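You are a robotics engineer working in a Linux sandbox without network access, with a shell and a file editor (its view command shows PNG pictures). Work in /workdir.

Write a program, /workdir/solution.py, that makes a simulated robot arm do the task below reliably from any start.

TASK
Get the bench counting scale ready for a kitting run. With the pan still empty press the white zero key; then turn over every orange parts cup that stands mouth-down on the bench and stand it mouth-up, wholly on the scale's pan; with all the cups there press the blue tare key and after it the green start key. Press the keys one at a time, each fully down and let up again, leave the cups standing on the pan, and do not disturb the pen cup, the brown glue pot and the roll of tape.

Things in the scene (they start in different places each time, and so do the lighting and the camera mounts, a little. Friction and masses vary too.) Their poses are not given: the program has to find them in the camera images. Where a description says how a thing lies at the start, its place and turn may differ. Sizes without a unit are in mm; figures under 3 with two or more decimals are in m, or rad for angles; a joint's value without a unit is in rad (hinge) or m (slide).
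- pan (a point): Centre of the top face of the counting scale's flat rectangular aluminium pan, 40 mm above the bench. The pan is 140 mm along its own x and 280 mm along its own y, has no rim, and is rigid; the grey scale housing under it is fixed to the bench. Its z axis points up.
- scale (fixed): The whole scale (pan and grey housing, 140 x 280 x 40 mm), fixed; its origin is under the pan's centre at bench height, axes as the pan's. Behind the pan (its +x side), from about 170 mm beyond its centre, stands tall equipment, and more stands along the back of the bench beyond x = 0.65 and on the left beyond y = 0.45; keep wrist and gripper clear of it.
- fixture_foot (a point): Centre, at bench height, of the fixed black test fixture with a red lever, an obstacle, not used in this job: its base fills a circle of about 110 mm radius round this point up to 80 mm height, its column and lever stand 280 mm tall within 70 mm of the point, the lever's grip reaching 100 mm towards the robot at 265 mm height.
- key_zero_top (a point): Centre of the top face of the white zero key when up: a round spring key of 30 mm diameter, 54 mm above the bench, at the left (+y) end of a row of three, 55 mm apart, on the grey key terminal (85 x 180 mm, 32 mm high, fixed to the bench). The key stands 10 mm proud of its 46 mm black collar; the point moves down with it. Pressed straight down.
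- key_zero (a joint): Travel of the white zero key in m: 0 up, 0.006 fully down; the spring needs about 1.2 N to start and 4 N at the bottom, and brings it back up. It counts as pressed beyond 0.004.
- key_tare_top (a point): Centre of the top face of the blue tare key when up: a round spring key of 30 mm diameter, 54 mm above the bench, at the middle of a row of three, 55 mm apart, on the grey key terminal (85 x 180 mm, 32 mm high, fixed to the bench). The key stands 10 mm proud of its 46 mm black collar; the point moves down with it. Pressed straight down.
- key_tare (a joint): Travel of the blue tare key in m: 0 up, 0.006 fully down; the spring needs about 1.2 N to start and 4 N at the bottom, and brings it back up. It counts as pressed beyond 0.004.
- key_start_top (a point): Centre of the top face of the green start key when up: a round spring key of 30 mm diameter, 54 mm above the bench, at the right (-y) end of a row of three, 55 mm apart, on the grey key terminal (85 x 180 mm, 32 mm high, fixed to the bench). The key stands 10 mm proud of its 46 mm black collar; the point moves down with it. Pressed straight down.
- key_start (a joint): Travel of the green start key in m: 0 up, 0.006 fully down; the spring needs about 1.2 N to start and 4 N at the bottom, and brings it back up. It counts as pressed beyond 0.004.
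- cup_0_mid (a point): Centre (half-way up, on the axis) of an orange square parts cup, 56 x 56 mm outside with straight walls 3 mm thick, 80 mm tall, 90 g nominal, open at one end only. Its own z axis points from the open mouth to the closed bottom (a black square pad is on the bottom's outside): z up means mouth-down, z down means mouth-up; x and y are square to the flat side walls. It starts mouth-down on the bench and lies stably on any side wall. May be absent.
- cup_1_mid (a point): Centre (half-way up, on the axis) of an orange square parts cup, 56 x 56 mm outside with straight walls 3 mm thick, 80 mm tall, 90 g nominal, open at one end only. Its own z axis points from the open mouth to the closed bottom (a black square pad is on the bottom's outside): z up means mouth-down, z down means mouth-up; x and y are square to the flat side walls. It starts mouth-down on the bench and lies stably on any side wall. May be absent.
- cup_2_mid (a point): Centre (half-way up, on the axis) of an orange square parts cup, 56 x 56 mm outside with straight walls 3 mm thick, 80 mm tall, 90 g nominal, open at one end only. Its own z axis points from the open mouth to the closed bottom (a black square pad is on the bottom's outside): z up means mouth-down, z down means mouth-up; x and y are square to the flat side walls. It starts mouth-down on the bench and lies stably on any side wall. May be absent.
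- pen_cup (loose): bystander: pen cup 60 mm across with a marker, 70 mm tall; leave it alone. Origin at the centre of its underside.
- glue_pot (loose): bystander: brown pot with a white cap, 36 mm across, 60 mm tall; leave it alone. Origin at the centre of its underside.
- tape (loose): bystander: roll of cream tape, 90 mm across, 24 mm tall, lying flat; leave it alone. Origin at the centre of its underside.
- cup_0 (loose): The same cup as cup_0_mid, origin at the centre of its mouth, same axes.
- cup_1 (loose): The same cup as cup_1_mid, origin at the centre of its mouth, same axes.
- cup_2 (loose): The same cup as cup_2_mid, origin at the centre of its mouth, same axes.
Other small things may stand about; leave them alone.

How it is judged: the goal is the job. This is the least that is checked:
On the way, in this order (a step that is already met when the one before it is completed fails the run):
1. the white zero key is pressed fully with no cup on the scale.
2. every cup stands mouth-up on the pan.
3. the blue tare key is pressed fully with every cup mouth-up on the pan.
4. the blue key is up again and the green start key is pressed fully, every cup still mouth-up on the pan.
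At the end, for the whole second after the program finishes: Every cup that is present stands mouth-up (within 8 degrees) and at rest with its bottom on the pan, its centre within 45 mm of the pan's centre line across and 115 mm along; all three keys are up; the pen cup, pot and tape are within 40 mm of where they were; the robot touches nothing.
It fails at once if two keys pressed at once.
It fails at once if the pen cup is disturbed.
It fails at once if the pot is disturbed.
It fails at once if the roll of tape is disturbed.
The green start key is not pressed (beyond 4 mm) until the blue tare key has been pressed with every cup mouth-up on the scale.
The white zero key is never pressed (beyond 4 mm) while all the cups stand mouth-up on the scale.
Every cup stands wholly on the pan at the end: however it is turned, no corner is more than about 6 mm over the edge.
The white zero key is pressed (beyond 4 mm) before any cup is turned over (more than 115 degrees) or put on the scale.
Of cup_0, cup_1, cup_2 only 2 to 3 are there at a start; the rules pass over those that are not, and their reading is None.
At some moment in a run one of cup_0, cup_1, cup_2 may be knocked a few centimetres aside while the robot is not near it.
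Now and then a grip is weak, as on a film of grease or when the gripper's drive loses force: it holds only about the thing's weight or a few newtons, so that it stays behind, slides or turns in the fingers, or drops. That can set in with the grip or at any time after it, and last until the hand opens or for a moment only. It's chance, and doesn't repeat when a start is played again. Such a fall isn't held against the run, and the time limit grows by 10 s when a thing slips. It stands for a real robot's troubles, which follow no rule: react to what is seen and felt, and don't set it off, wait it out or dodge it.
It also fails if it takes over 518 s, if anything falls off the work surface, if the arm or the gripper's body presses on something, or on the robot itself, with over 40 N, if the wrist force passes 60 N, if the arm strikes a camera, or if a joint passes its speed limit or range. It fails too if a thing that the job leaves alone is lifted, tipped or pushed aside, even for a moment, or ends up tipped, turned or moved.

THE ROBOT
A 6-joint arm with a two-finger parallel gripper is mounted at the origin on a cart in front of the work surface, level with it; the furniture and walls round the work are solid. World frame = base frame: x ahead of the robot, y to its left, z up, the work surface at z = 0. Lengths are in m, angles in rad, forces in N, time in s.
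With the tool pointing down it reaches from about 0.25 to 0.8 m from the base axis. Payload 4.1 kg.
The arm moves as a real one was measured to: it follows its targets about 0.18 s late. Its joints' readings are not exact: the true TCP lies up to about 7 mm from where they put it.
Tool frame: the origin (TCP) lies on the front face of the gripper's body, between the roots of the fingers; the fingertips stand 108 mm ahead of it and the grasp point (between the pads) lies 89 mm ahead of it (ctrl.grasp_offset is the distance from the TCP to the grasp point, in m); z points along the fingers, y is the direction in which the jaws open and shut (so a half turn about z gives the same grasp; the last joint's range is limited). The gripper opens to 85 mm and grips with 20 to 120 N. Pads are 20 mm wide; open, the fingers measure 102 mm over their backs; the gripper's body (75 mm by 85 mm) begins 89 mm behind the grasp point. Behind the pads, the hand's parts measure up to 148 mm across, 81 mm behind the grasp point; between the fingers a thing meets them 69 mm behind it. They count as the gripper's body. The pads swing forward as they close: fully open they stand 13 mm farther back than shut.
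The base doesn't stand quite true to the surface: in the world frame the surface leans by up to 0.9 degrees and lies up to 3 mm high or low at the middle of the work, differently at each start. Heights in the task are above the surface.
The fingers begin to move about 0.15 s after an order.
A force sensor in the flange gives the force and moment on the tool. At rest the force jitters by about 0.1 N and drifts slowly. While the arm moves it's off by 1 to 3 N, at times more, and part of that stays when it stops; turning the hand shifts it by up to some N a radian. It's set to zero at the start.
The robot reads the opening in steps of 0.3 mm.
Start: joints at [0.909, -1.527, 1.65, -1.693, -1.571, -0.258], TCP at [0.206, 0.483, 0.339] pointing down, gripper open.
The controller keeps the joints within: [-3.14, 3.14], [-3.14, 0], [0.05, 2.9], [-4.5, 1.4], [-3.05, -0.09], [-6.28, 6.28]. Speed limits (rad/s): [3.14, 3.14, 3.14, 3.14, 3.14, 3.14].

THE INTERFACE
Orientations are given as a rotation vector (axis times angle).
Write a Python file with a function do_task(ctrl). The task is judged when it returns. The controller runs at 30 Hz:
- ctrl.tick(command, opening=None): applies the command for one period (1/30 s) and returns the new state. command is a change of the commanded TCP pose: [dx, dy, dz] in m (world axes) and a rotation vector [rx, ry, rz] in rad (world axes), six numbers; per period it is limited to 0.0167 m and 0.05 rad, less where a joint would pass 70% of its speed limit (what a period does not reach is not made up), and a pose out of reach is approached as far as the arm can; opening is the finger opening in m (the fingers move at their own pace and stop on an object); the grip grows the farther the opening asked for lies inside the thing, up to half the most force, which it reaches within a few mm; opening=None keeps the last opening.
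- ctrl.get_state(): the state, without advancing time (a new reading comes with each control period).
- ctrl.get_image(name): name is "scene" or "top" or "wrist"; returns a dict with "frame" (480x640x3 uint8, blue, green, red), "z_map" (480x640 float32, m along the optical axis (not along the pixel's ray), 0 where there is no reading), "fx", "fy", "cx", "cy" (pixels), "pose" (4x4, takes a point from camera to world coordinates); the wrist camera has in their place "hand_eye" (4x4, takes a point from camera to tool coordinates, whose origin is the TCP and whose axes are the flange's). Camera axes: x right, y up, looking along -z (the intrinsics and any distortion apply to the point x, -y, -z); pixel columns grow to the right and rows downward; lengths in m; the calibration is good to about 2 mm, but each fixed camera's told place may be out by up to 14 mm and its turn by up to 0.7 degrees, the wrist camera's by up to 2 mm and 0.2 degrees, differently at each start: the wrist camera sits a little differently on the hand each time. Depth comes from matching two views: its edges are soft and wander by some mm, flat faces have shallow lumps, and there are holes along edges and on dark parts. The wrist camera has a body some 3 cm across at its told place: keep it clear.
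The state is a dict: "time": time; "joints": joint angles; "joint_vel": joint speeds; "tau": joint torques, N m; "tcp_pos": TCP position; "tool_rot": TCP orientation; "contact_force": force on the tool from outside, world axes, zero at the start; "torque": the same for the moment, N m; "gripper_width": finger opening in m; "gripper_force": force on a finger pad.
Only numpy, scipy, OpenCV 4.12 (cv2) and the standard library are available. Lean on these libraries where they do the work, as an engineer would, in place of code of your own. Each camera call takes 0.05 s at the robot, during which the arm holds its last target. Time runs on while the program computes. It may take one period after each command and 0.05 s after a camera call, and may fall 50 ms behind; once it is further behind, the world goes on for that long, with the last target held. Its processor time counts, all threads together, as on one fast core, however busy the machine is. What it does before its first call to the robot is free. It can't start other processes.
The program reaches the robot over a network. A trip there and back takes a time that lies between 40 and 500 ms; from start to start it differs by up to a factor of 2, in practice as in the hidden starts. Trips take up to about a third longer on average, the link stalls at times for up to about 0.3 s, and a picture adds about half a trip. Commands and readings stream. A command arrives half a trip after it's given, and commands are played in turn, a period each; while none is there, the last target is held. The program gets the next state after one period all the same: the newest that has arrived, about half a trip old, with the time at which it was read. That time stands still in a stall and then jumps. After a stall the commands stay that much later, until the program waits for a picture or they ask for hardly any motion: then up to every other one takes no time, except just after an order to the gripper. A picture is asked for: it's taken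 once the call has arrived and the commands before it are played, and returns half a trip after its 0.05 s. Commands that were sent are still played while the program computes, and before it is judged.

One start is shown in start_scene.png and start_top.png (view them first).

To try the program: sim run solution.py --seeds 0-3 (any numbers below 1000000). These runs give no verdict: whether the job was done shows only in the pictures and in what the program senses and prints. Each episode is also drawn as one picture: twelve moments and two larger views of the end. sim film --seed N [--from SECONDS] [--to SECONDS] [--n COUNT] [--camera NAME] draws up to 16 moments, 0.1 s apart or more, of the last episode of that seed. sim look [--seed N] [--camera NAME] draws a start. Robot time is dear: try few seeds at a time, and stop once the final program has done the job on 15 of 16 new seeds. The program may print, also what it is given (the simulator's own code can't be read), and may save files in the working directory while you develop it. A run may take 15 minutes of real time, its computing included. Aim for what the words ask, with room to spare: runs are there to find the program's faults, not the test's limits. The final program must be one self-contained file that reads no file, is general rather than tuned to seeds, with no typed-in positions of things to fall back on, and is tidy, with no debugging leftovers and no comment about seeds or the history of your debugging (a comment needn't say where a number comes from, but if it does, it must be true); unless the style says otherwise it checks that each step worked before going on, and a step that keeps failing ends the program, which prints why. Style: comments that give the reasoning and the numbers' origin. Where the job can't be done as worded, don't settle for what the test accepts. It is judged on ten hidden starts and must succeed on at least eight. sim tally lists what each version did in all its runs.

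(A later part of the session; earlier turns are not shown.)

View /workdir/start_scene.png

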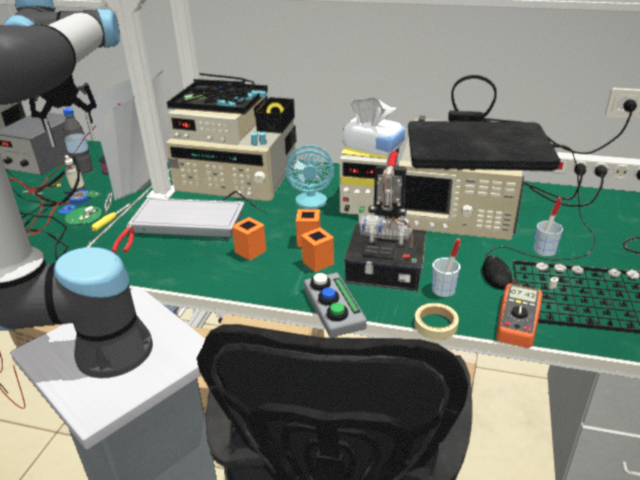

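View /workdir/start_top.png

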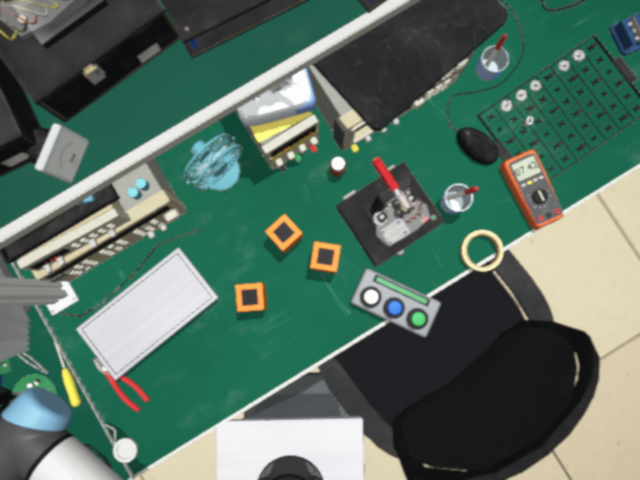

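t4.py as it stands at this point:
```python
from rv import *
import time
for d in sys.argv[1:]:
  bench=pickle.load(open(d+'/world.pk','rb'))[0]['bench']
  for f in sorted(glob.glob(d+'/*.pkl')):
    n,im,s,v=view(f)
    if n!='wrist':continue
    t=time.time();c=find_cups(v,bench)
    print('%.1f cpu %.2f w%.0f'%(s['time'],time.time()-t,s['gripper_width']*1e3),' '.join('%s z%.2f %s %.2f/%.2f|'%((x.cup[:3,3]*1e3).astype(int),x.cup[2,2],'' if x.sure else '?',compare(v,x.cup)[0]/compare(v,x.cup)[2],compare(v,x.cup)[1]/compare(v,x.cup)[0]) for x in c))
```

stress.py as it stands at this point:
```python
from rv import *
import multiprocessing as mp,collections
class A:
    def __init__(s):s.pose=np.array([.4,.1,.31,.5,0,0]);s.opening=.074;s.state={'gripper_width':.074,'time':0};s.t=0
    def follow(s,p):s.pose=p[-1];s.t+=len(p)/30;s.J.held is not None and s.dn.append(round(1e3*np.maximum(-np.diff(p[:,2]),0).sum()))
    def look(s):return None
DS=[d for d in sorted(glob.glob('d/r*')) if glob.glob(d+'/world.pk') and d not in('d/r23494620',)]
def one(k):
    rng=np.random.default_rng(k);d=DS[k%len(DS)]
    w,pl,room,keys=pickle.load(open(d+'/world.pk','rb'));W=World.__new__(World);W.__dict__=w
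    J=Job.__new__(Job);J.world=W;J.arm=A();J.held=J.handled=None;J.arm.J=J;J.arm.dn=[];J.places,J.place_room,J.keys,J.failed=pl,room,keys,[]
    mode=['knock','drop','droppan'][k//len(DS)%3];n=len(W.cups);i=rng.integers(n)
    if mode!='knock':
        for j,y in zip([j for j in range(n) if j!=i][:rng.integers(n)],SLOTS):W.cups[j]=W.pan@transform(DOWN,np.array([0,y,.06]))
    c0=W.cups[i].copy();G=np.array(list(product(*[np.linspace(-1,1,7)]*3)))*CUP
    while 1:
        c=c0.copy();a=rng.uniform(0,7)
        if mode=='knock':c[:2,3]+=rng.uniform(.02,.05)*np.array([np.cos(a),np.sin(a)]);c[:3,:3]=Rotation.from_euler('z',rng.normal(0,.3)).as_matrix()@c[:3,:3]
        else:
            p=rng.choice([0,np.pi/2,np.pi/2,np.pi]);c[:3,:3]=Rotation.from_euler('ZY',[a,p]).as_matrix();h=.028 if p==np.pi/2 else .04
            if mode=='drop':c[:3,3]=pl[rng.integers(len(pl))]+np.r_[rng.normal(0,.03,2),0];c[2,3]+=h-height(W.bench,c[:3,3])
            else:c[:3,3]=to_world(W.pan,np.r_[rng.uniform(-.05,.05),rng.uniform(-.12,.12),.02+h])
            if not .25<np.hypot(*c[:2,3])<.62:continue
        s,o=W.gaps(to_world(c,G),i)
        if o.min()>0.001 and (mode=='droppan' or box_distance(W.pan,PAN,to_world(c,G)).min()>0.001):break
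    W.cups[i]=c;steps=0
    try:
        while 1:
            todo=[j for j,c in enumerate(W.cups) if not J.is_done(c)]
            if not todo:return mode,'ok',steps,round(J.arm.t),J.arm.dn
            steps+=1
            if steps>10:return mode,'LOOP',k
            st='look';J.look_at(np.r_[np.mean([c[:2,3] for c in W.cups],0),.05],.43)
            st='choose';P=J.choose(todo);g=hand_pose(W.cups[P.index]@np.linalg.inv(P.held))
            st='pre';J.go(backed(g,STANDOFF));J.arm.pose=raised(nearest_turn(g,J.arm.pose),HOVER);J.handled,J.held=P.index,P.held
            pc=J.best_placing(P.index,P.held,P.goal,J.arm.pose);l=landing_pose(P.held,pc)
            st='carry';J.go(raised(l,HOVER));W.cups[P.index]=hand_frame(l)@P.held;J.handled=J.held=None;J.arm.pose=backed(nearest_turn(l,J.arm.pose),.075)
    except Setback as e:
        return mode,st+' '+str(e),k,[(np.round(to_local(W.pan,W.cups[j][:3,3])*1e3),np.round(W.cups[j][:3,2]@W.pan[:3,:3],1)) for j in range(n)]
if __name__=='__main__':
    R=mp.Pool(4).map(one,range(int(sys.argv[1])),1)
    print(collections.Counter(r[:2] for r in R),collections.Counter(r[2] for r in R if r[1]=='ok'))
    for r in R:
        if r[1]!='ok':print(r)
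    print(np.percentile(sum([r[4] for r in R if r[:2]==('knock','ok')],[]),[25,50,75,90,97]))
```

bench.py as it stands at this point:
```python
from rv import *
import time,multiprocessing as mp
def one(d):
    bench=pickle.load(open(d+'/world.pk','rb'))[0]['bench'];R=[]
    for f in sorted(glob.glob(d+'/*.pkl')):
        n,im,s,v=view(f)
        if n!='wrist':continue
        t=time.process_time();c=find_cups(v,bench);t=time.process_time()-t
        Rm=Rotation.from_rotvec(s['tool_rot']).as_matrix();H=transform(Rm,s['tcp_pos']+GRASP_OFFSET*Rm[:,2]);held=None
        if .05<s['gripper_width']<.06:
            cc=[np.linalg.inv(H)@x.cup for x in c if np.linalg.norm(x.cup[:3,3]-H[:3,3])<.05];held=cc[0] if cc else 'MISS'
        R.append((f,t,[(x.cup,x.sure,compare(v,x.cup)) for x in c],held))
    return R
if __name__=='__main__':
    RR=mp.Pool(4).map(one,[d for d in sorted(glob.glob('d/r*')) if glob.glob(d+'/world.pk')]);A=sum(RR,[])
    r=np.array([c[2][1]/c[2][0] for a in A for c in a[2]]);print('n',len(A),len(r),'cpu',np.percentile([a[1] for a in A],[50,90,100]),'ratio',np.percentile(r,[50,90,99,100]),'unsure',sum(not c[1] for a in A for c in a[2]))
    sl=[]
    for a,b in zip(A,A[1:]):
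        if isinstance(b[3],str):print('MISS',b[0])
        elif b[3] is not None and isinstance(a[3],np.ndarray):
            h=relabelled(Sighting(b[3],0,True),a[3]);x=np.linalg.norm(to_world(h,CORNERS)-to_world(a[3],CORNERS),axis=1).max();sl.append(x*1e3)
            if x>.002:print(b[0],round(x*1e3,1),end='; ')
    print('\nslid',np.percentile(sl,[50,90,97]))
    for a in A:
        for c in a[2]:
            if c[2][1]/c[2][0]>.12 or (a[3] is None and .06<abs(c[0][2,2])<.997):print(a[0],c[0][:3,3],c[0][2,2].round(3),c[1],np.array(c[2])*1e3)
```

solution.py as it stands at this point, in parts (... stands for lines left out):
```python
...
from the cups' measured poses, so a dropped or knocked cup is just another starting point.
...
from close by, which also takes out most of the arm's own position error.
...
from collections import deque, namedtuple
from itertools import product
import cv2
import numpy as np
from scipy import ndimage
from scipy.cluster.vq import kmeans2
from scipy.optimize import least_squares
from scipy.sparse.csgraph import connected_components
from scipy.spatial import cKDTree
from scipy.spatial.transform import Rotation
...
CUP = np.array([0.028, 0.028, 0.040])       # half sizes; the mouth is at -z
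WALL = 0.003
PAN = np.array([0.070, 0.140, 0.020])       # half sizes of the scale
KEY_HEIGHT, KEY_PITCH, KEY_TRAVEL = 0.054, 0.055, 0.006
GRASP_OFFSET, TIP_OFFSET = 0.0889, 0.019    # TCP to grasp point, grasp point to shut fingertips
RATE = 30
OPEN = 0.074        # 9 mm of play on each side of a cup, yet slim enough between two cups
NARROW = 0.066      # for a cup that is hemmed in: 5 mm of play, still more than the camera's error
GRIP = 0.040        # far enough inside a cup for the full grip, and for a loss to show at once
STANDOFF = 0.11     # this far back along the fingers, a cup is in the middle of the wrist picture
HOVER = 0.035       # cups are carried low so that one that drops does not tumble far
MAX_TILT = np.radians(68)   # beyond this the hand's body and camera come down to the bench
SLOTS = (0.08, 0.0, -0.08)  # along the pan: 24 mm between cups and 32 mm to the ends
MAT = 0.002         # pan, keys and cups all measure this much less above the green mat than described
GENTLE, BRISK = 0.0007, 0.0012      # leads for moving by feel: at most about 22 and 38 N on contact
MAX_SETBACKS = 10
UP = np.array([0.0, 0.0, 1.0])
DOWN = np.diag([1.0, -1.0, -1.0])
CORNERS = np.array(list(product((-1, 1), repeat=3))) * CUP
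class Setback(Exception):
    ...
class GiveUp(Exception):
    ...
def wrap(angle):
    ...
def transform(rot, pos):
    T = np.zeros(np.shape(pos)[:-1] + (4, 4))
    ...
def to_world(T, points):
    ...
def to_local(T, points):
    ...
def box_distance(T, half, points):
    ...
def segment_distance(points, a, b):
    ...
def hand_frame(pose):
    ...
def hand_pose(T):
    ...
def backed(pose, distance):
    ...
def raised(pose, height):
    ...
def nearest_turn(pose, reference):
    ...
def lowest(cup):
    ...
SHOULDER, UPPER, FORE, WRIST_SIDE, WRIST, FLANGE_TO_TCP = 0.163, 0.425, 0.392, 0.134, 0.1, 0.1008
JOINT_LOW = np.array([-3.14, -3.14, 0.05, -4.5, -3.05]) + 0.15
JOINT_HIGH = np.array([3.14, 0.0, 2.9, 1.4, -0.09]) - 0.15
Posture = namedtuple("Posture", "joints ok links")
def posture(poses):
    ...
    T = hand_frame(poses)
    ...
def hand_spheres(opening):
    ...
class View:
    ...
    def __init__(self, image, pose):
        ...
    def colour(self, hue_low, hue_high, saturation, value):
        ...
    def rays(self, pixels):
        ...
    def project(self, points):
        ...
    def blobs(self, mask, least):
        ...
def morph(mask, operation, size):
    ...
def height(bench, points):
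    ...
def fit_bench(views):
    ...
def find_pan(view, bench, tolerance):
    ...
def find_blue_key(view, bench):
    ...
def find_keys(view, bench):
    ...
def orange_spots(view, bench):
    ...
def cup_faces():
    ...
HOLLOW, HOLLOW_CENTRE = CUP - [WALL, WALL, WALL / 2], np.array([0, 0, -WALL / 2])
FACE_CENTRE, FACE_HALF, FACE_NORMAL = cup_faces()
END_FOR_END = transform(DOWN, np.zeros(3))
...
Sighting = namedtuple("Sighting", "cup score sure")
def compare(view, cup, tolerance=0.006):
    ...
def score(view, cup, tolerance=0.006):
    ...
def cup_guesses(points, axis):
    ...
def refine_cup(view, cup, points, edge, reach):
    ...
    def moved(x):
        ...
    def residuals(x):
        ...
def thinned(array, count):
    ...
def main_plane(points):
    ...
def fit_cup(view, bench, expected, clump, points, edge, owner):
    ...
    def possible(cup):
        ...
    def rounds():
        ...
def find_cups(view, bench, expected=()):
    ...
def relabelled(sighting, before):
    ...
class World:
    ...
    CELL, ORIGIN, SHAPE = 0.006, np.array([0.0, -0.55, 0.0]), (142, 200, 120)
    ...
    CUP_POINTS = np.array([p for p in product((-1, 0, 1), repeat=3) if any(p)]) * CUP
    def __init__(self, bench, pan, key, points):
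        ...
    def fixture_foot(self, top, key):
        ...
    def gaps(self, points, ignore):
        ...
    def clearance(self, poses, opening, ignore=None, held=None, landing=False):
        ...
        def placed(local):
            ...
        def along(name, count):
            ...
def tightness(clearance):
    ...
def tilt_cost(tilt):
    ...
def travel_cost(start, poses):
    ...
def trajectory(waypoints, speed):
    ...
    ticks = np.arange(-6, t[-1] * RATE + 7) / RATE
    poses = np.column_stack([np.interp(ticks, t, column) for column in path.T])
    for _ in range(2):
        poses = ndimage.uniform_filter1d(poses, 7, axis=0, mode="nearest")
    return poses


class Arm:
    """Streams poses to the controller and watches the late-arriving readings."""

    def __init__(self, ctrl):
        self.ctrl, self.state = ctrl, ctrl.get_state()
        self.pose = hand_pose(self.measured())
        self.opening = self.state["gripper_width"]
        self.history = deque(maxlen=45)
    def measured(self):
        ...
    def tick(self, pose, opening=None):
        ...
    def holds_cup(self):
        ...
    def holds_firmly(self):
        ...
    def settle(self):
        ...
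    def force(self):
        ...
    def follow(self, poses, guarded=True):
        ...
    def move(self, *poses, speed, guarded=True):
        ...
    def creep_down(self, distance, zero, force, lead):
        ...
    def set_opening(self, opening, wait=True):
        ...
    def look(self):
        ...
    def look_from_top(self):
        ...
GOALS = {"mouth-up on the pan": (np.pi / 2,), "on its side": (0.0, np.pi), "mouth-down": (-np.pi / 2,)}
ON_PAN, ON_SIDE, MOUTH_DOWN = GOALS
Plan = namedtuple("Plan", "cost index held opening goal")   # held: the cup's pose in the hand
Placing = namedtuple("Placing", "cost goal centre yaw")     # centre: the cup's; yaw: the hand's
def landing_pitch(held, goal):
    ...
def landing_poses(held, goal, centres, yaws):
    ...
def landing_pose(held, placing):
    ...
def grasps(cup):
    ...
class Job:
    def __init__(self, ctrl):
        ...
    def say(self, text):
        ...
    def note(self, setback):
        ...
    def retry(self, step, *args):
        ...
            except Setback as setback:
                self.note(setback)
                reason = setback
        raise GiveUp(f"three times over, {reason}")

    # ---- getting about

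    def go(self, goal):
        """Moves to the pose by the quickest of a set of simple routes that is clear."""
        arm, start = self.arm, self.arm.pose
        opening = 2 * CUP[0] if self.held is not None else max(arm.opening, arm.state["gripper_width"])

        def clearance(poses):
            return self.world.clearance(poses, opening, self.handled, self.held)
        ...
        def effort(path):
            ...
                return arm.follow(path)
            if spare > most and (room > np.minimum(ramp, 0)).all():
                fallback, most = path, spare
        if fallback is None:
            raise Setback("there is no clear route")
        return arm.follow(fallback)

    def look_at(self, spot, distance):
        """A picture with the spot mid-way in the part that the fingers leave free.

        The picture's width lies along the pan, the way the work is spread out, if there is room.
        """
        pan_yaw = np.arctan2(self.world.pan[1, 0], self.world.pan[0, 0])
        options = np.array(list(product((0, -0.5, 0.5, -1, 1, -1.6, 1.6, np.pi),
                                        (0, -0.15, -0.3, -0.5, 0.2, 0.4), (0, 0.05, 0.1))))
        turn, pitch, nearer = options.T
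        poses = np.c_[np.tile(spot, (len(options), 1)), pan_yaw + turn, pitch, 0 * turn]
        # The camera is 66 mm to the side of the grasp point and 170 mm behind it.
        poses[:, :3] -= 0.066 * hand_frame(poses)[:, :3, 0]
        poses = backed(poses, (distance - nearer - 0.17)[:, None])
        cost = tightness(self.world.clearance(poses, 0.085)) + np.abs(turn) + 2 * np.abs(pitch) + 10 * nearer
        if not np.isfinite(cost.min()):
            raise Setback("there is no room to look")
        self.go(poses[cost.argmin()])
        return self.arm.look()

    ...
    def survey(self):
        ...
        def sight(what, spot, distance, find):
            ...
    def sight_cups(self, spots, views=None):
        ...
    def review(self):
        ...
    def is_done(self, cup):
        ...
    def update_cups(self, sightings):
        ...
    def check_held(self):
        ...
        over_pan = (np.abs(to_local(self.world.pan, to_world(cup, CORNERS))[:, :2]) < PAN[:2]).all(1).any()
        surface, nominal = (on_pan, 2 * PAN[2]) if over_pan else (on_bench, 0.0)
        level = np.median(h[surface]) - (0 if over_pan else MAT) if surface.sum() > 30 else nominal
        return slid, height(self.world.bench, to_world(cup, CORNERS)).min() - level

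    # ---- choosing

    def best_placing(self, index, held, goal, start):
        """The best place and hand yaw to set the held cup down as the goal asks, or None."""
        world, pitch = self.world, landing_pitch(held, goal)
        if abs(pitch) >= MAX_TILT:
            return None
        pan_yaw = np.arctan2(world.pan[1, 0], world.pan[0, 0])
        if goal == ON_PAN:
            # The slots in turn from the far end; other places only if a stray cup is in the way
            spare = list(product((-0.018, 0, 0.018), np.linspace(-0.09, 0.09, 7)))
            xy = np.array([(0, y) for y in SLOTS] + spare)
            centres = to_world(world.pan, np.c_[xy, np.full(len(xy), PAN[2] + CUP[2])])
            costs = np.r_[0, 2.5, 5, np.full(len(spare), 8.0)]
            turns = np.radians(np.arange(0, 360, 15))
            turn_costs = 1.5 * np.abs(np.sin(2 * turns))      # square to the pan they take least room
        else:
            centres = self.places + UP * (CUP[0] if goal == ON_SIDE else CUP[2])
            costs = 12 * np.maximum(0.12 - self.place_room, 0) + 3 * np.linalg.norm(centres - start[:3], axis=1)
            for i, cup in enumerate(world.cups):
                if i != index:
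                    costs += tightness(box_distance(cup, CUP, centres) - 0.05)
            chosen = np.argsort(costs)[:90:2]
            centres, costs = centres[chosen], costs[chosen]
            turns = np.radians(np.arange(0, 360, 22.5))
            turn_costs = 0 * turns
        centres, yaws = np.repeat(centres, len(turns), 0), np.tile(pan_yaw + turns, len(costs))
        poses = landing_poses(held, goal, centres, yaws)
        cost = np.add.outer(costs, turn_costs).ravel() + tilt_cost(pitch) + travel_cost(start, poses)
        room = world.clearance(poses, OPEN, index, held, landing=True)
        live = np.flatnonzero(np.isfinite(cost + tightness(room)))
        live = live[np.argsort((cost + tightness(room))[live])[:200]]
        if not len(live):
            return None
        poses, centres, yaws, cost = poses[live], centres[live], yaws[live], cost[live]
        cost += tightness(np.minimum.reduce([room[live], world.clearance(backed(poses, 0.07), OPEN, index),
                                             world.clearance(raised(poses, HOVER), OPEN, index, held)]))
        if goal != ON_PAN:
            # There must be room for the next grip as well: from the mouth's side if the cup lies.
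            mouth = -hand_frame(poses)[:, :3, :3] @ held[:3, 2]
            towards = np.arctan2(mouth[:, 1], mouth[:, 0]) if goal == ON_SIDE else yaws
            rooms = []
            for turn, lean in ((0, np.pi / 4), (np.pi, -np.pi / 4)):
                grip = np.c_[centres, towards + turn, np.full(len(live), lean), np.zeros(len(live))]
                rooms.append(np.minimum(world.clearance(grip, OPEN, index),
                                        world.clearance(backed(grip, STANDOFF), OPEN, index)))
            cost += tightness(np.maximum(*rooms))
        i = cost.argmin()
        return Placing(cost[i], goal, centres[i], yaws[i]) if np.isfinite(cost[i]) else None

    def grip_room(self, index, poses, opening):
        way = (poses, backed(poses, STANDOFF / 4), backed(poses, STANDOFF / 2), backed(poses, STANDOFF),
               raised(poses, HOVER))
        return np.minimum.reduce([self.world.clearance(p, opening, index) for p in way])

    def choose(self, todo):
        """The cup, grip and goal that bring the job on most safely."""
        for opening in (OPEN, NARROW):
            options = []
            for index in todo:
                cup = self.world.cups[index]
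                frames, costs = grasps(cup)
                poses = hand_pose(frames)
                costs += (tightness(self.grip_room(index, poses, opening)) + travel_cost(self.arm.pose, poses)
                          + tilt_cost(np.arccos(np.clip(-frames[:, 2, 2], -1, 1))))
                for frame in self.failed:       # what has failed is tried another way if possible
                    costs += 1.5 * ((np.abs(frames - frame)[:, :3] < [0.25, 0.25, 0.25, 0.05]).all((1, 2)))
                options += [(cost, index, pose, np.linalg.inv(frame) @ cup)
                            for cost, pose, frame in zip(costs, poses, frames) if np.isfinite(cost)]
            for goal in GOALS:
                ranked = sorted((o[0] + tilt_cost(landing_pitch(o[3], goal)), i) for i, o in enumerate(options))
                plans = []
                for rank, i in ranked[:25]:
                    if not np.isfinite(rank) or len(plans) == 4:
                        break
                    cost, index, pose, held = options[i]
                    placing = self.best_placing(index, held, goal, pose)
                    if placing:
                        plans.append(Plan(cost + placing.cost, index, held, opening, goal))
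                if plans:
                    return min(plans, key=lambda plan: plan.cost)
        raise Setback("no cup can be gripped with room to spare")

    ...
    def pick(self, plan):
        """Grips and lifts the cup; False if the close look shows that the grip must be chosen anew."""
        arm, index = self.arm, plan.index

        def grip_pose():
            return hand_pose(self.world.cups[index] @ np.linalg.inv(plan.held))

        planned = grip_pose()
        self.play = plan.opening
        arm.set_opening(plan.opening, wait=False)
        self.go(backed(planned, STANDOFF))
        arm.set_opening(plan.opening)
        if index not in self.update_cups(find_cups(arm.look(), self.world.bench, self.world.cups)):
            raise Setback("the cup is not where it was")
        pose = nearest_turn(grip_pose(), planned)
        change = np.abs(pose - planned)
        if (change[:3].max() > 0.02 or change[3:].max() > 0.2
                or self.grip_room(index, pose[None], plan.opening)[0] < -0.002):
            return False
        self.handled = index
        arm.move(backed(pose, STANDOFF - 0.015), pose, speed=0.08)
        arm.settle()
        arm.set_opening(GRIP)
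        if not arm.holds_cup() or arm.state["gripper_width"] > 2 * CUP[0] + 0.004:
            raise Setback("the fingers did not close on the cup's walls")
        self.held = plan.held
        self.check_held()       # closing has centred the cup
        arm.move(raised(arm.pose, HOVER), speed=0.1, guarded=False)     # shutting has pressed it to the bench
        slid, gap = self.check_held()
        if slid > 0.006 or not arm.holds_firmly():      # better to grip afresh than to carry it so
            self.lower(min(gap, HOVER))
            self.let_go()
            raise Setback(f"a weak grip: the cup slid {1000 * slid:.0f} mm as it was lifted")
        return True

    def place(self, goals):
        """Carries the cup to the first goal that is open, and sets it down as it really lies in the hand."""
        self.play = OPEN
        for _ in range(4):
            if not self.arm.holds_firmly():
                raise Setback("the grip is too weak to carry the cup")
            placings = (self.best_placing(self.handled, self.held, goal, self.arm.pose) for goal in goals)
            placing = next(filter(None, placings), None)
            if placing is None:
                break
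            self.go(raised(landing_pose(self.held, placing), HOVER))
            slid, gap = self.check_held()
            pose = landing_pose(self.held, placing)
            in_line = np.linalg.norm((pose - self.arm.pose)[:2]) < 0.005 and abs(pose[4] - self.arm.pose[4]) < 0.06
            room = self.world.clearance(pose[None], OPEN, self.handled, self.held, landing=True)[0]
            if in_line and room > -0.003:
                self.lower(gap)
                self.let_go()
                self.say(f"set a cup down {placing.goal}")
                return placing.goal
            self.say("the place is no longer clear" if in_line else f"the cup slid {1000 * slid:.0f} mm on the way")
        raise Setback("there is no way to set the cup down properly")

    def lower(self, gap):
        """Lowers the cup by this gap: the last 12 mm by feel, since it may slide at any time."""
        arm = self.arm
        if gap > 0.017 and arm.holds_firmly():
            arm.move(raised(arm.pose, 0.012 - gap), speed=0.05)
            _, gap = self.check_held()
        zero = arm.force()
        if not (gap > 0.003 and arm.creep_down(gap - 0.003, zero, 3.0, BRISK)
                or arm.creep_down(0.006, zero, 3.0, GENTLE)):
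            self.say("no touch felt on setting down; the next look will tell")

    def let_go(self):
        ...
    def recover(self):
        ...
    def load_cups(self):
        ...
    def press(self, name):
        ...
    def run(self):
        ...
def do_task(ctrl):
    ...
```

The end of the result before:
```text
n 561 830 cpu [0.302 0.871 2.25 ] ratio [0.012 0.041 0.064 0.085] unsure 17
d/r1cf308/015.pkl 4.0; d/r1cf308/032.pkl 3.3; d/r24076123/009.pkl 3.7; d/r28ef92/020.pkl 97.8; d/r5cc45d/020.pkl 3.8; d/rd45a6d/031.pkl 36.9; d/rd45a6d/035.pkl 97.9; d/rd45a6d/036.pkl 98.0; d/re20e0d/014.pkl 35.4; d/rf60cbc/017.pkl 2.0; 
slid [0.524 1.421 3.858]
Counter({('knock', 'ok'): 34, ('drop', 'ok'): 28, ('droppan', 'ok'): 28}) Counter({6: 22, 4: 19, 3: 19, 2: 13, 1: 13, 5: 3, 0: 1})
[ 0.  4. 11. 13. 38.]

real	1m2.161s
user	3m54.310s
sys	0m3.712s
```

```bash
cd /workdir; OMP_NUM_THREADS=1 python3 t4.py d/rd45a6d | sed -n 30,38p; cat solution.py tail.py drop.py > devdrop.py; time sim run devdrop.py --seeds 16-19 > o4.txt; grep -v "held slid [012]\..*F [56]" o4.txt
```

```text
156.2 cpu 0.05 w55 [287  76  23] z0.00  0.92/0.05|
158.4 cpu 0.33 w52 [286  86  23] z0.00  0.94/0.02|
164.1 cpu 0.44 w74 [363 293  76] z-1.00  0.90/0.04| [286  91  23] z0.00 ? 0.95/0.00| [429 -88  35] z1.00  0.95/0.01|
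168.7 cpu 0.16 w74 [427 -91  36] z1.00  0.79/0.02| [285  87  23] z0.00  0.97/0.01|
176.7 cpu 0.33 w55 [285  87  23] z-0.01 ? 0.97/0.01|
179.0 cpu 0.44 w54 [427 -91  36] z1.00  0.71/0.02| [285  87  57] z0.01 ? 0.96/0.01|
183.3 cpu 0.09 w54 [402 222 110] z1.00 ? 0.97/0.01|
185.4 cpu 0.08 w54 [402 223  90] z1.00 ? 0.96/0.01|
197.5 cpu 0.52 w74 [364 293  76] z-1.00  0.88/0.02| [402 223  77] z-1.00  0.90/0.03| [428 -88  35] z1.00  0.96/0.01|
seed 16: stopped at 49.33 s: the force at the wrist passed 60 N (49.33 s, 2.88 s of it while the program computed)
  peaks (forces smoothed over 0.04 s; joint_speed as a share of its limit): {'wrist_N': 64.9, 'joint_speed': 0.41}
  printed:
    REC d/r4f17b4
       9.5 s  found the scale, the keys and 3 cups
      27.7 s  pressed zero: stop at 6.6 mm, 2.4 N half-way up
      30.7 s    review [ -13 -262   21]/-1.00 [-100 -188   22]/-1.00 [-158 -262   22]/-1.00
      30.7 s    plan cup 2 -> on its side at [ 0.42 -0.04  0.04  0.96 -0.79  0.  ] room 0.034 cpu 0.6
    INJECTED DROP 48.175 [0.26810665 0.02730563 0.14916134]
      48.9 s  setback: the grip went weak
seed 17: ran (275.0 s, 15.99 s of it while the program computed)
  peaks (forces smoothed over 0.04 s; joint_speed as a share of its limit): {'wrist_N': 18.36, 'joint_speed': 0.42}
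  printed:
    REC d/r094353
       8.2 s  found the scale, the keys and 3 cups
      23.1 s  pressed zero: stop at 6.8 mm, 2.6 N half-way up
      25.5 s    review [ -74 -327   16]/-1.00 [-188 -285   16]/-1.00 [ -84 -192   18]/-1.00
      25.5 s    plan cup 2 -> on its side at [0.45 0.07 0.04 1.86 0.79 0.  ] room 0.027 cpu 0.8
    INJECTED DROP 43.5333 [ 0.30161975 -0.01936542  0.15783485]
      44.0 s  setback: the grip went weak
      44.8 s  setback: the cup slipped out of the fingers
      49.6 s    review [-120 -288   16]/-1.00 [-252 -177    5]/0.01 [-187 -286   16]/-1.00
      49.6 s    plan cup 1 -> mouth-up on the pan at [ 0.3  -0.    0.03  1.39  0.79  0.03] room 0.036 cpu 0.5
      74.9 s  set a cup down mouth-up on the pan
      80.4 s    review [ 4 80 62]/1.00 [-124 -290   15]/-1.00 [-185 -285   16]/-1.00
      80.4 s    plan cup 2 -> on its side at [ 0.42 -0.06  0.04  0.86 -0.79  0.02] room 0.012 cpu 0.7
     106.5 s  set a cup down on its side
     106.5 s    plan cup 2 -> mouth-up on the pan at [ 0.32  0.02  0.03  1.34 -0.79  0.  ] room 0.042 cpu 0.4
    INJECTED DROP 118.8667 [0.31599734 0.01553936 0.1898232 ]
     119.4 s  setback: the grip went weak
     120.2 s  setback: the cup slipped out of the fingers
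     124.0 s    review [ 4 80 62]/1.00 [-118 -286   15]/-1.00 [-211 -146    5]/0.00
     124.0 s    plan cup 2 -> on its side at [0.32 0.04 0.03 0.38 0.   0.  ] room 0.046 cpu 0.6
     151.2 s  set a cup down on its side
     151.2 s    plan cup 2 -> mouth-up on the pan at [ 0.33  0.08  0.03  1.35 -0.79  0.  ] room 0.045 cpu 0.4
     177.0 s  set a cup down mouth-up on the pan
     180.3 s    review [ 4 79 62]/1.00 [ 2  2 61]/1.00 [-118 -286   15]/-1.00
     180.3 s    plan cup 2 -> on its side at [ 0.47 -0.03  0.04  0.72 -0.79  0.01] room 0.051 cpu 0.4
     206.0 s  set a cup down on its side
     206.0 s    plan cup 2 -> mouth-up on the pan at [ 0.41 -0.01  0.03  0.95 -0.79  0.  ] room 0.046 cpu 0.2
     232.5 s  set a cup down mouth-up on the pan
     235.8 s    review [ 1  1 61]/1.00 [ 2 79 62]/1.00 [  0 -80  60]/1.00
     250.7 s  pressed tare: stop at 6.1 mm, 2.2 N half-way up
     254.0 s    review [ 1 79 62]/1.00 [ 1  0 61]/1.00 [ -1 -80  60]/1.00
     269.5 s  pressed start: stop at 6.3 mm, 2.0 N half-way up
     272.9 s    review [ 2 79 62]/1.00 [ 1  1 61]/1.00 [ -1 -80  60]/1.00
     272.9 s  done: the cups stand mouth-up on the pan; zero, tare and start were pressed
seed 18: stopped at 43.10 s: the force at the wrist passed 60 N (43.1 s, 3.79 s of it while the program computed)
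  peaks (forces smoothed over 0.04 s; joint_speed as a share of its limit): {'wrist_N': 61.6, 'joint_speed': 0.38}
  printed:
    REC d/r6585f9
       8.4 s  found the scale, the keys and 3 cups
      23.6 s  pressed zero: stop at 6.4 mm, 2.5 N half-way up
      26.1 s    review [ -60 -231   20]/-1.00 [ -88 -375   19]/-1.00 [-116 -271   20]/-1.00
      26.1 s    plan cup 0 -> on its side at [0.45 0.05 0.04 0.67 0.61 0.01] room 0.019 cpu 0.6
    INJECTED DROP 41.925 [0.41347007 0.13279918 0.17221229]
      42.5 s  setback: the grip went weak
seed 19: ran (221.44 s, 6.84 s of it while the program computed)
  peaks (forces smoothed over 0.04 s; joint_speed as a share of its limit): {'wrist_N': 31.22, 'joint_speed': 0.41}
  printed:
    REC d/r1fc442
       9.2 s  found the scale, the keys and 2 cups
      24.1 s  pressed zero: stop at 4.8 mm, 2.3 N half-way up
      26.9 s    review [ -74 -321   18]/-1.00 [ -98 -194   19]/-1.00
      26.9 s    plan cup 1 -> on its side at [0.42 0.08 0.04 1.5  0.61 0.  ] room 0.043 cpu 0.5
    INJECTED DROP 42.1 [0.38712292 0.03632897 0.15137067]
      45.6 s  setback: the cup in the hand cannot be made out
      49.8 s  setback: the cup in the hand cannot be made out
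      59.4 s    review [-179 -214    6]/0.01 [ -72 -321   18]/-1.00
      59.4 s    plan cup 0 -> mouth-up on the pan at [ 0.36  0.02  0.02  1.53  0.79 -0.01] room 0.033 cpu 0.3
      87.6 s  set a cup down mouth-up on the pan
      90.5 s    review [ 4 82 62]/1.00 [ -75 -323   17]/-1.00
      90.5 s    plan cup 1 -> on its side at [ 0.5  -0.03  0.03  1.51  0.79 -0.01] room 0.034 cpu 0.5
     122.6 s  set a cup down on its side
     122.6 s    plan cup 1 -> mouth-up on the pan at [ 0.45 -0.01  0.03  0.85  0.61 -0.01] room 0.058 cpu 0.2
    INJECTED DROP 137.0333 [0.47601044 0.02088431 0.13320674]
     137.7 s  setback: the grip went weak
     138.6 s  setback: the cup slipped out of the fingers
     143.3 s    review [ -97 -273    5]/0.00 [ 3 81 62]/1.00
     143.3 s    plan cup 0 -> mouth-up on the pan at [ 0.46  0.01  0.02 -2.38 -0.61  0.02] room 0.030 cpu 0.2
     176.2 s  set a cup down mouth-up on the pan
     179.8 s    review [ 2 80 61]/1.00 [-2 -1 60]/1.00
     195.5 s  pressed tare: stop at 4.8 mm, 2.1 N half-way up
     199.3 s    review [ 2 79 61]/1.00 [-2 -1 61]/1.00
     215.2 s  pressed start: stop at 4.6 mm, 2.4 N half-way up
     219.1 s    review [ 2 79 61]/1.00 [-2 -1 61]/1.00
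     219.1 s  done: the cups stand mouth-up on the pan; zero, tare and start were pressed
seed 16 drawn, picture: /workdir/pics/film_24_16.png
seed 17 drawn, picture: /workdir/pics/film_24_17.png
seed 18 drawn, picture: /workdir/pics/film_24_18.png
seed 19 drawn, picture: /workdir/pics/film_24_19.png
4 run

real	7m32.947s
user	0m0.044s
sys	0m0.008s
```

```bash
cd /workdir; sim film --seed 16 --from 48.1 --to 49.33 --n 12 --camera wrist; sim film --seed 18 --from 41.9 --to 43.1 --n 12 --camera wrist; grep -B4 "INJECTED DROP 48.17\|INJECTED DROP 41.9" o4.txt; python3 rv.py d/r1fc442 img 40 60; python3 -c "
import cv2,numpy as np,glob
a=[cv2.imread(f) for f in ('pics/part_3_16.png','pics/part_4_18.png')];m=cv2.imread('m.png');m=cv2.resize(m,(1200,m.shape[0]*1200//m.shape[1]))
cv2.imwrite('m.png',np.vstack(a+[m]))"
```

View /workdir/m.png

```text
picture: /workdir/pics/part_3_16.png
picture: /workdir/pics/part_4_18.png
      30.7 s    review [ -13 -262   21]/-1.00 [-100 -188   22]/-1.00 [-158 -262   22]/-1.00
      30.7 s    plan cup 2 -> on its side at [ 0.42 -0.04  0.04  0.96 -0.79  0.  ] room 0.034 cpu 0.6
      40.1 s      held slid 0.5 gap -0.6 F 62 w 54.8 [ 0.43 -0.04  0.04  0.96 -0.8   0.01]
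      42.7 s      held slid 0.8 gap 34.3 F 63 w 54.8 [ 0.43 -0.04  0.08  0.96 -0.8   0.01]
    INJECTED DROP 48.175 [0.26810665 0.02730563 0.14916134]
--
      26.1 s    review [ -60 -231   20]/-1.00 [ -88 -375   19]/-1.00 [-116 -271   20]/-1.00
      26.1 s    plan cup 0 -> on its side at [0.45 0.05 0.04 0.67 0.61 0.01] room 0.019 cpu 0.6
      34.7 s      held slid 1.1 gap -0.4 F 62 w 55.1 [ 0.45  0.04  0.04  0.66  0.62 -0.  ]
      37.0 s      held slid 0.5 gap 34.4 F 63 w 55.1 [ 0.45  0.04  0.08  0.66  0.62 -0.  ]
    INJECTED DROP 41.925 [0.41347007 0.13279918 0.17221229]
d/r1fc442/010.pkl 45.65 []
d/r1fc442/011.pkl 49.8333 []
d/r1fc442/012.pkl 59.3583 [(array([0.357, 0.021, 0.022]), array([0.031, 0.999, 0.012]), np.False_, array([5.215, 0.025, 5.527])), (array([ 0.501, -0.026,  0.034]), array([-0.009,  0.001,  1.   ]), np.True_, array([4.089, 0.01 , 4.48 ]))]
```

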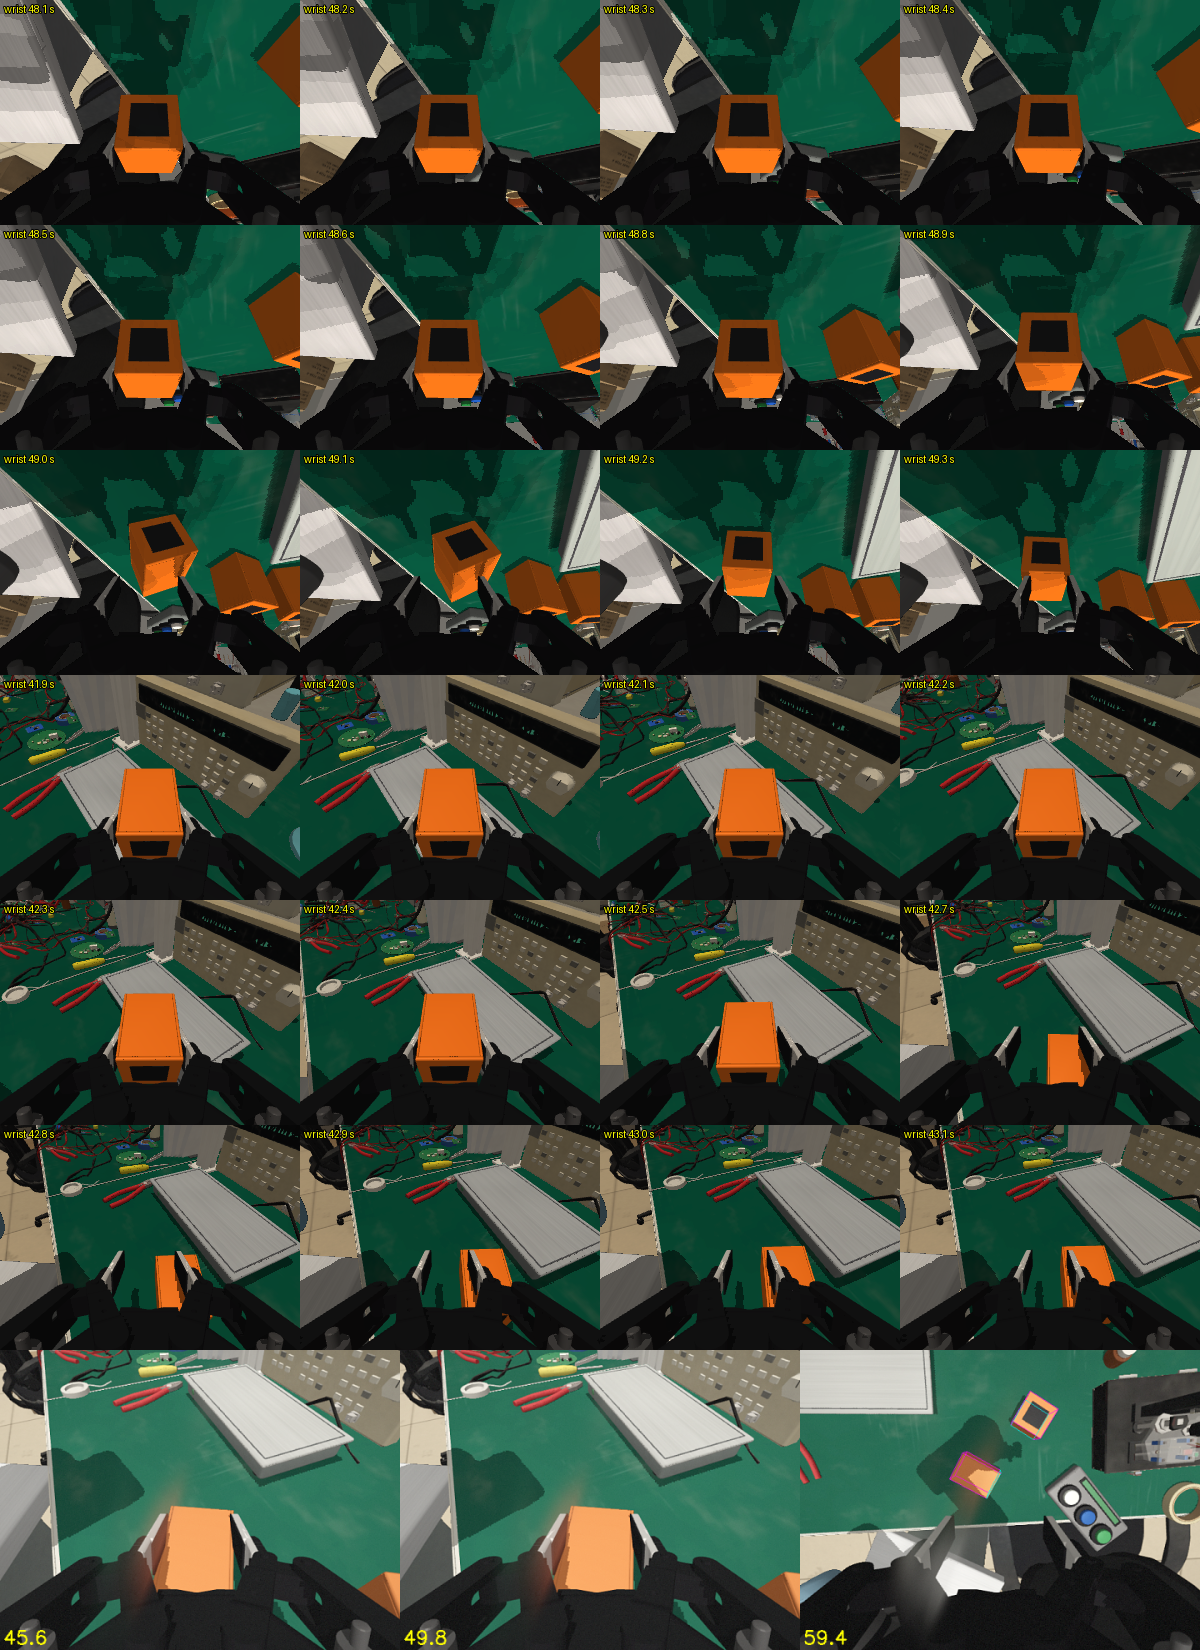

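```bash
cd /workdir; export OMP_NUM_THREADS=1 OPENBLAS_NUM_THREADS=1; python3 - <<'E'
exec(open('ed.py').read())
rep('''class Arm:
''','''def yaw_choices(start, goal):
    """The goal reached by turning either way round, as far as the last joint's range allows."""
    ends = [nearest_turn(goal, start) + [0, 0, 0, 2 * np.pi * turns, 0, 0] for turns in (-1, 0, 1)]
    return [end for end in ends
            if abs(posture(end[None]).joints[0, 5]) < 4.8 and abs(end[3] - start[3]) < 2 * np.pi]


def crossings(a, b, sideways):
    """Simple ways from one pose to another at the same height, as lists of the poses in between."""
    upright = np.array([1, 1, 1, 1, 0, 0])
    # The room is widest 0.4 m from the base, between the robot and the equipment.
    middle = (a + b) / 2 * upright
    middle[:2] *= 0.4 / np.hypot(*middle[:2])
    # With the hand upright on the way, the wrist does not swing wide as it turns.
    ways = [[], [middle], [(a + (b - a) * f) * upright for f in (0.25, 0.75)]]
    if sideways:        # round a neighbour: turning before, after, or at a point to one side
        ways += [[np.r_[a[:3], b[3:]]], [np.r_[b[:3], a[3:]]]]
        for shift in ((0, 0), (0.07, 0), (-0.07, 0), (0, 0.07), (0, -0.07)):
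            via = (a + b)[:3] / 2 + [*shift, 0]
            ways.append([np.r_[via, a[3:]], np.r_[via, b[3:]]])
    return ways


class Arm:
''')
between("    def go(self, goal):","    def look_at",'''    def clear_path(self, routes, speed, margin):
        """The quickest of the routes that keeps this margin, as a trajectory, or None."""
        opening = 2 * CUP[0] if self.held is not None else max(self.arm.opening, self.arm.state["gripper_width"])
        for path in sorted((trajectory(route, speed) for route in routes), key=len):
            room = self.world.clearance(path[::2], opening, self.handled, self.held)
            # The ends may be tight, but the room must grow with the way from them.
            way = np.r_[0, np.cumsum(np.linalg.norm(np.diff(path[::2, :3], axis=0), axis=1))]
            ramp = np.minimum(room[0] + 0.1 * way, max(room[-1], 0) + 0.1 * (way[-1] - way)) - 0.002
            if (room > np.minimum(ramp, margin)).all():
                return path
        return None

    def go(self, goal):
        """Moves the empty hand to the pose by a simple route, or failing that a random detour."""
        start, rng = self.arm.pose, np.random.default_rng(0)
        routes, detours = [], []
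        for end in yaw_choices(start, goal):
            routes.append([start, end])
            low, high = sorted((start[2], end[2]))
            # Crossing below the higher end keeps the wrist under the shelf.
            for z in np.r_[np.arange(low, high, 0.04), high + np.array([0, 0.025, 0.05, 0.08, 0.12, 0.17])]:
                a, b = raised(start, z - start[2]), raised(end, z - end[2])
                routes += [[start, a, *way, b, end] for way in crossings(a, b, False)]
            for _ in range(60):
                a, b = (raised(p, rng.uniform(0, 0.1)) for p in (start, end))
                middle = a + (b - a) * rng.uniform(size=6) + rng.normal(0, [0.07, 0.07, 0.04, 0.3, 0.3, 0])
                detours.append([start, a, middle, b, end])
        for margin, group in product((0.015, 0.0), (routes, detours)):
            path = self.clear_path(group, 0.3, margin)
            if path is not None:
                return self.arm.follow(path)
        raise Setback("there is no clear route")

    def carry(self, placings):
        """Brings the cup to hover over one of the places, by the lowest way; returns that place.

        If the cup drops, the hand runs on for the link's delay, and coming down on the fallen cup
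        would exceed the force limit. So the way is level or uphill, and the descent is by feel.
        """
        arm, start = self.arm, self.arm.pose
        for margin, rise in product((0.01, 0.0), (0, 0.012, 0.03, 0.06, 0.1, 0.15)):
            for placing in placings if rise < 0.02 else placings[:2]:
                hover = raised(landing_pose(self.held, placing), HOVER)
                z = max(start[2], hover[2]) + rise
                down = np.linspace(raised(hover, z - hover[2]), hover, 8)
                if self.world.clearance(down, 2 * CUP[0], self.handled, self.held).min() < 0:
                    continue
                a, routes = raised(start, z - start[2]), []
                for b in yaw_choices(start, down[0]):
                    routes += [[start, b]] + [[start, a, *way, b] for way in crossings(a, b, True)]
                path = self.clear_path(routes, 0.2, margin)
                if path is None:
                    continue
                arm.follow(path)
                # From 45 mm higher the fingertips still clear a fallen cup; from the hover a cup
                # cannot get out from between them.
                if z > hover[2] + 0.045:
                    arm.move(raised(arm.pose, hover[2] + 0.045 - z), speed=0.1)
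                if z > hover[2] + 0.005:
                    arm.settle()
                    arm.creep_down(arm.pose[2] - hover[2] - 0.003, arm.force(), 4.0, BRISK)
                return placing
        raise Setback("there is no clear route for the cup")

''')
rep('''    def best_placing(self, index, held, goal, start):
        """The best place and hand yaw to set the held cup down as the goal asks, or None."""''',
'''    def placings(self, index, held, goal, start):
        """Good places and hand yaws to set the held cup down as the goal asks, the best first."""''')
rep('''        if abs(pitch) >= MAX_TILT:
            return None''','''        if abs(pitch) >= MAX_TILT:
            return []''')
rep('''        if not len(live):
            return None''','''        if not len(live):
            return []''')
between("        i = cost.argmin()\n        return Placing","    def grip_room",'''        good = np.argsort(cost)[:(cost < cost.min() + 1.0).sum()]
        return [Placing(cost[i], goal, centres[i], yaws[i]) for i in thinned(good, 7)]

''')
rep('''                    placing = self.best_placing(index, held, goal, pose)
                    if placing:
                        plans.append(Plan(cost + placing.cost, index, held, opening, goal))''','''                    for placing in self.placings(index, held, goal, pose)[:1]:
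                        plans.append(Plan(cost + placing.cost, index, held, opening, goal))''')
between("            placings = (self.best_placing","            slid, gap = self.check_held()",'''            options = (self.placings(self.handled, self.held, goal, self.arm.pose) for goal in goals)
            placings = next(filter(None, options), None)
            if placings is None:
                break
            placing = self.carry(placings)
''')
rep('''        arm.move(raised(arm.pose, HOVER), speed=0.1, guarded=False)     # shutting has pressed it to the bench
''','''        # Lifted to where a lying cup hovers, a cup has room to turn. The move is unguarded because
        # shutting the fingers has pressed it to the bench.
        cup = self.world.cups[index]
        lift = HOVER + CUP[0] - min(cup[2, 3] - lowest(cup)[2], CUP[2])
        arm.move(raised(arm.pose, lift), speed=0.1, guarded=False)
''')
rep("self.lower(min(gap, HOVER))","self.lower(min(gap, lift))")
rep('''        if gap > 0.017 and arm.holds_firmly():
''','''        if 0.017 < gap < HOVER + 0.008 and arm.holds_firmly():
''')
save()
t=open('stress.py').read()
t=t.replace("""pc=J.best_placing(P.index,P.held,P.goal,J.arm.pose);l=landing_pose(P.held,pc)
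            st='carry';J.go(raised(l,HOVER));""","""c=W.cups[P.index];J.arm.pose[2]+=CUP[0]-(c[2,3]-lowest(c)[2]);st='carry';t=time.process_time();pc=J.carry(J.placings(P.index,P.held,P.goal,J.arm.pose));l=landing_pose(P.held,pc);J.arm.dn.append((round(1e3*(J.arm.pose[2]-l[2]-HOVER)),time.process_time()-t))
            """).replace(";s.J.held is not None and s.dn.append(round(1e3*np.maximum(-np.diff(p[:,2]),0).sum()))","").replace("import multi","import time,multi").replace("    def look(s)","    def settle(s,*a,**k):pass\n    move=creep_down=force=settle\n    def look(s)").replace("[25,50,75,90,97]))","[25,50,75,90,97,100],axis=0))")
open('stress.py','w').write(t)
E
time python3 stress.py 180
```

```text
Counter({('knock', 'ok'): 72, ('drop', 'ok'): 54, ('droppan', 'ok'): 53, ('droppan', 'LOOP'): 1}) Counter({6: 54, 4: 43, 1: 27, 3: 24, 2: 20, 5: 8, 0: 3})
('droppan', 'LOOP', 102)
[[ 0.     0.055]
 [ 0.     0.09 ]
 [ 0.     0.192]
 [12.     0.556]
 [31.     0.84 ]
 [62.     2.702]]

real	1m48.396s
user	6m55.557s
sys	0m9.654s
```

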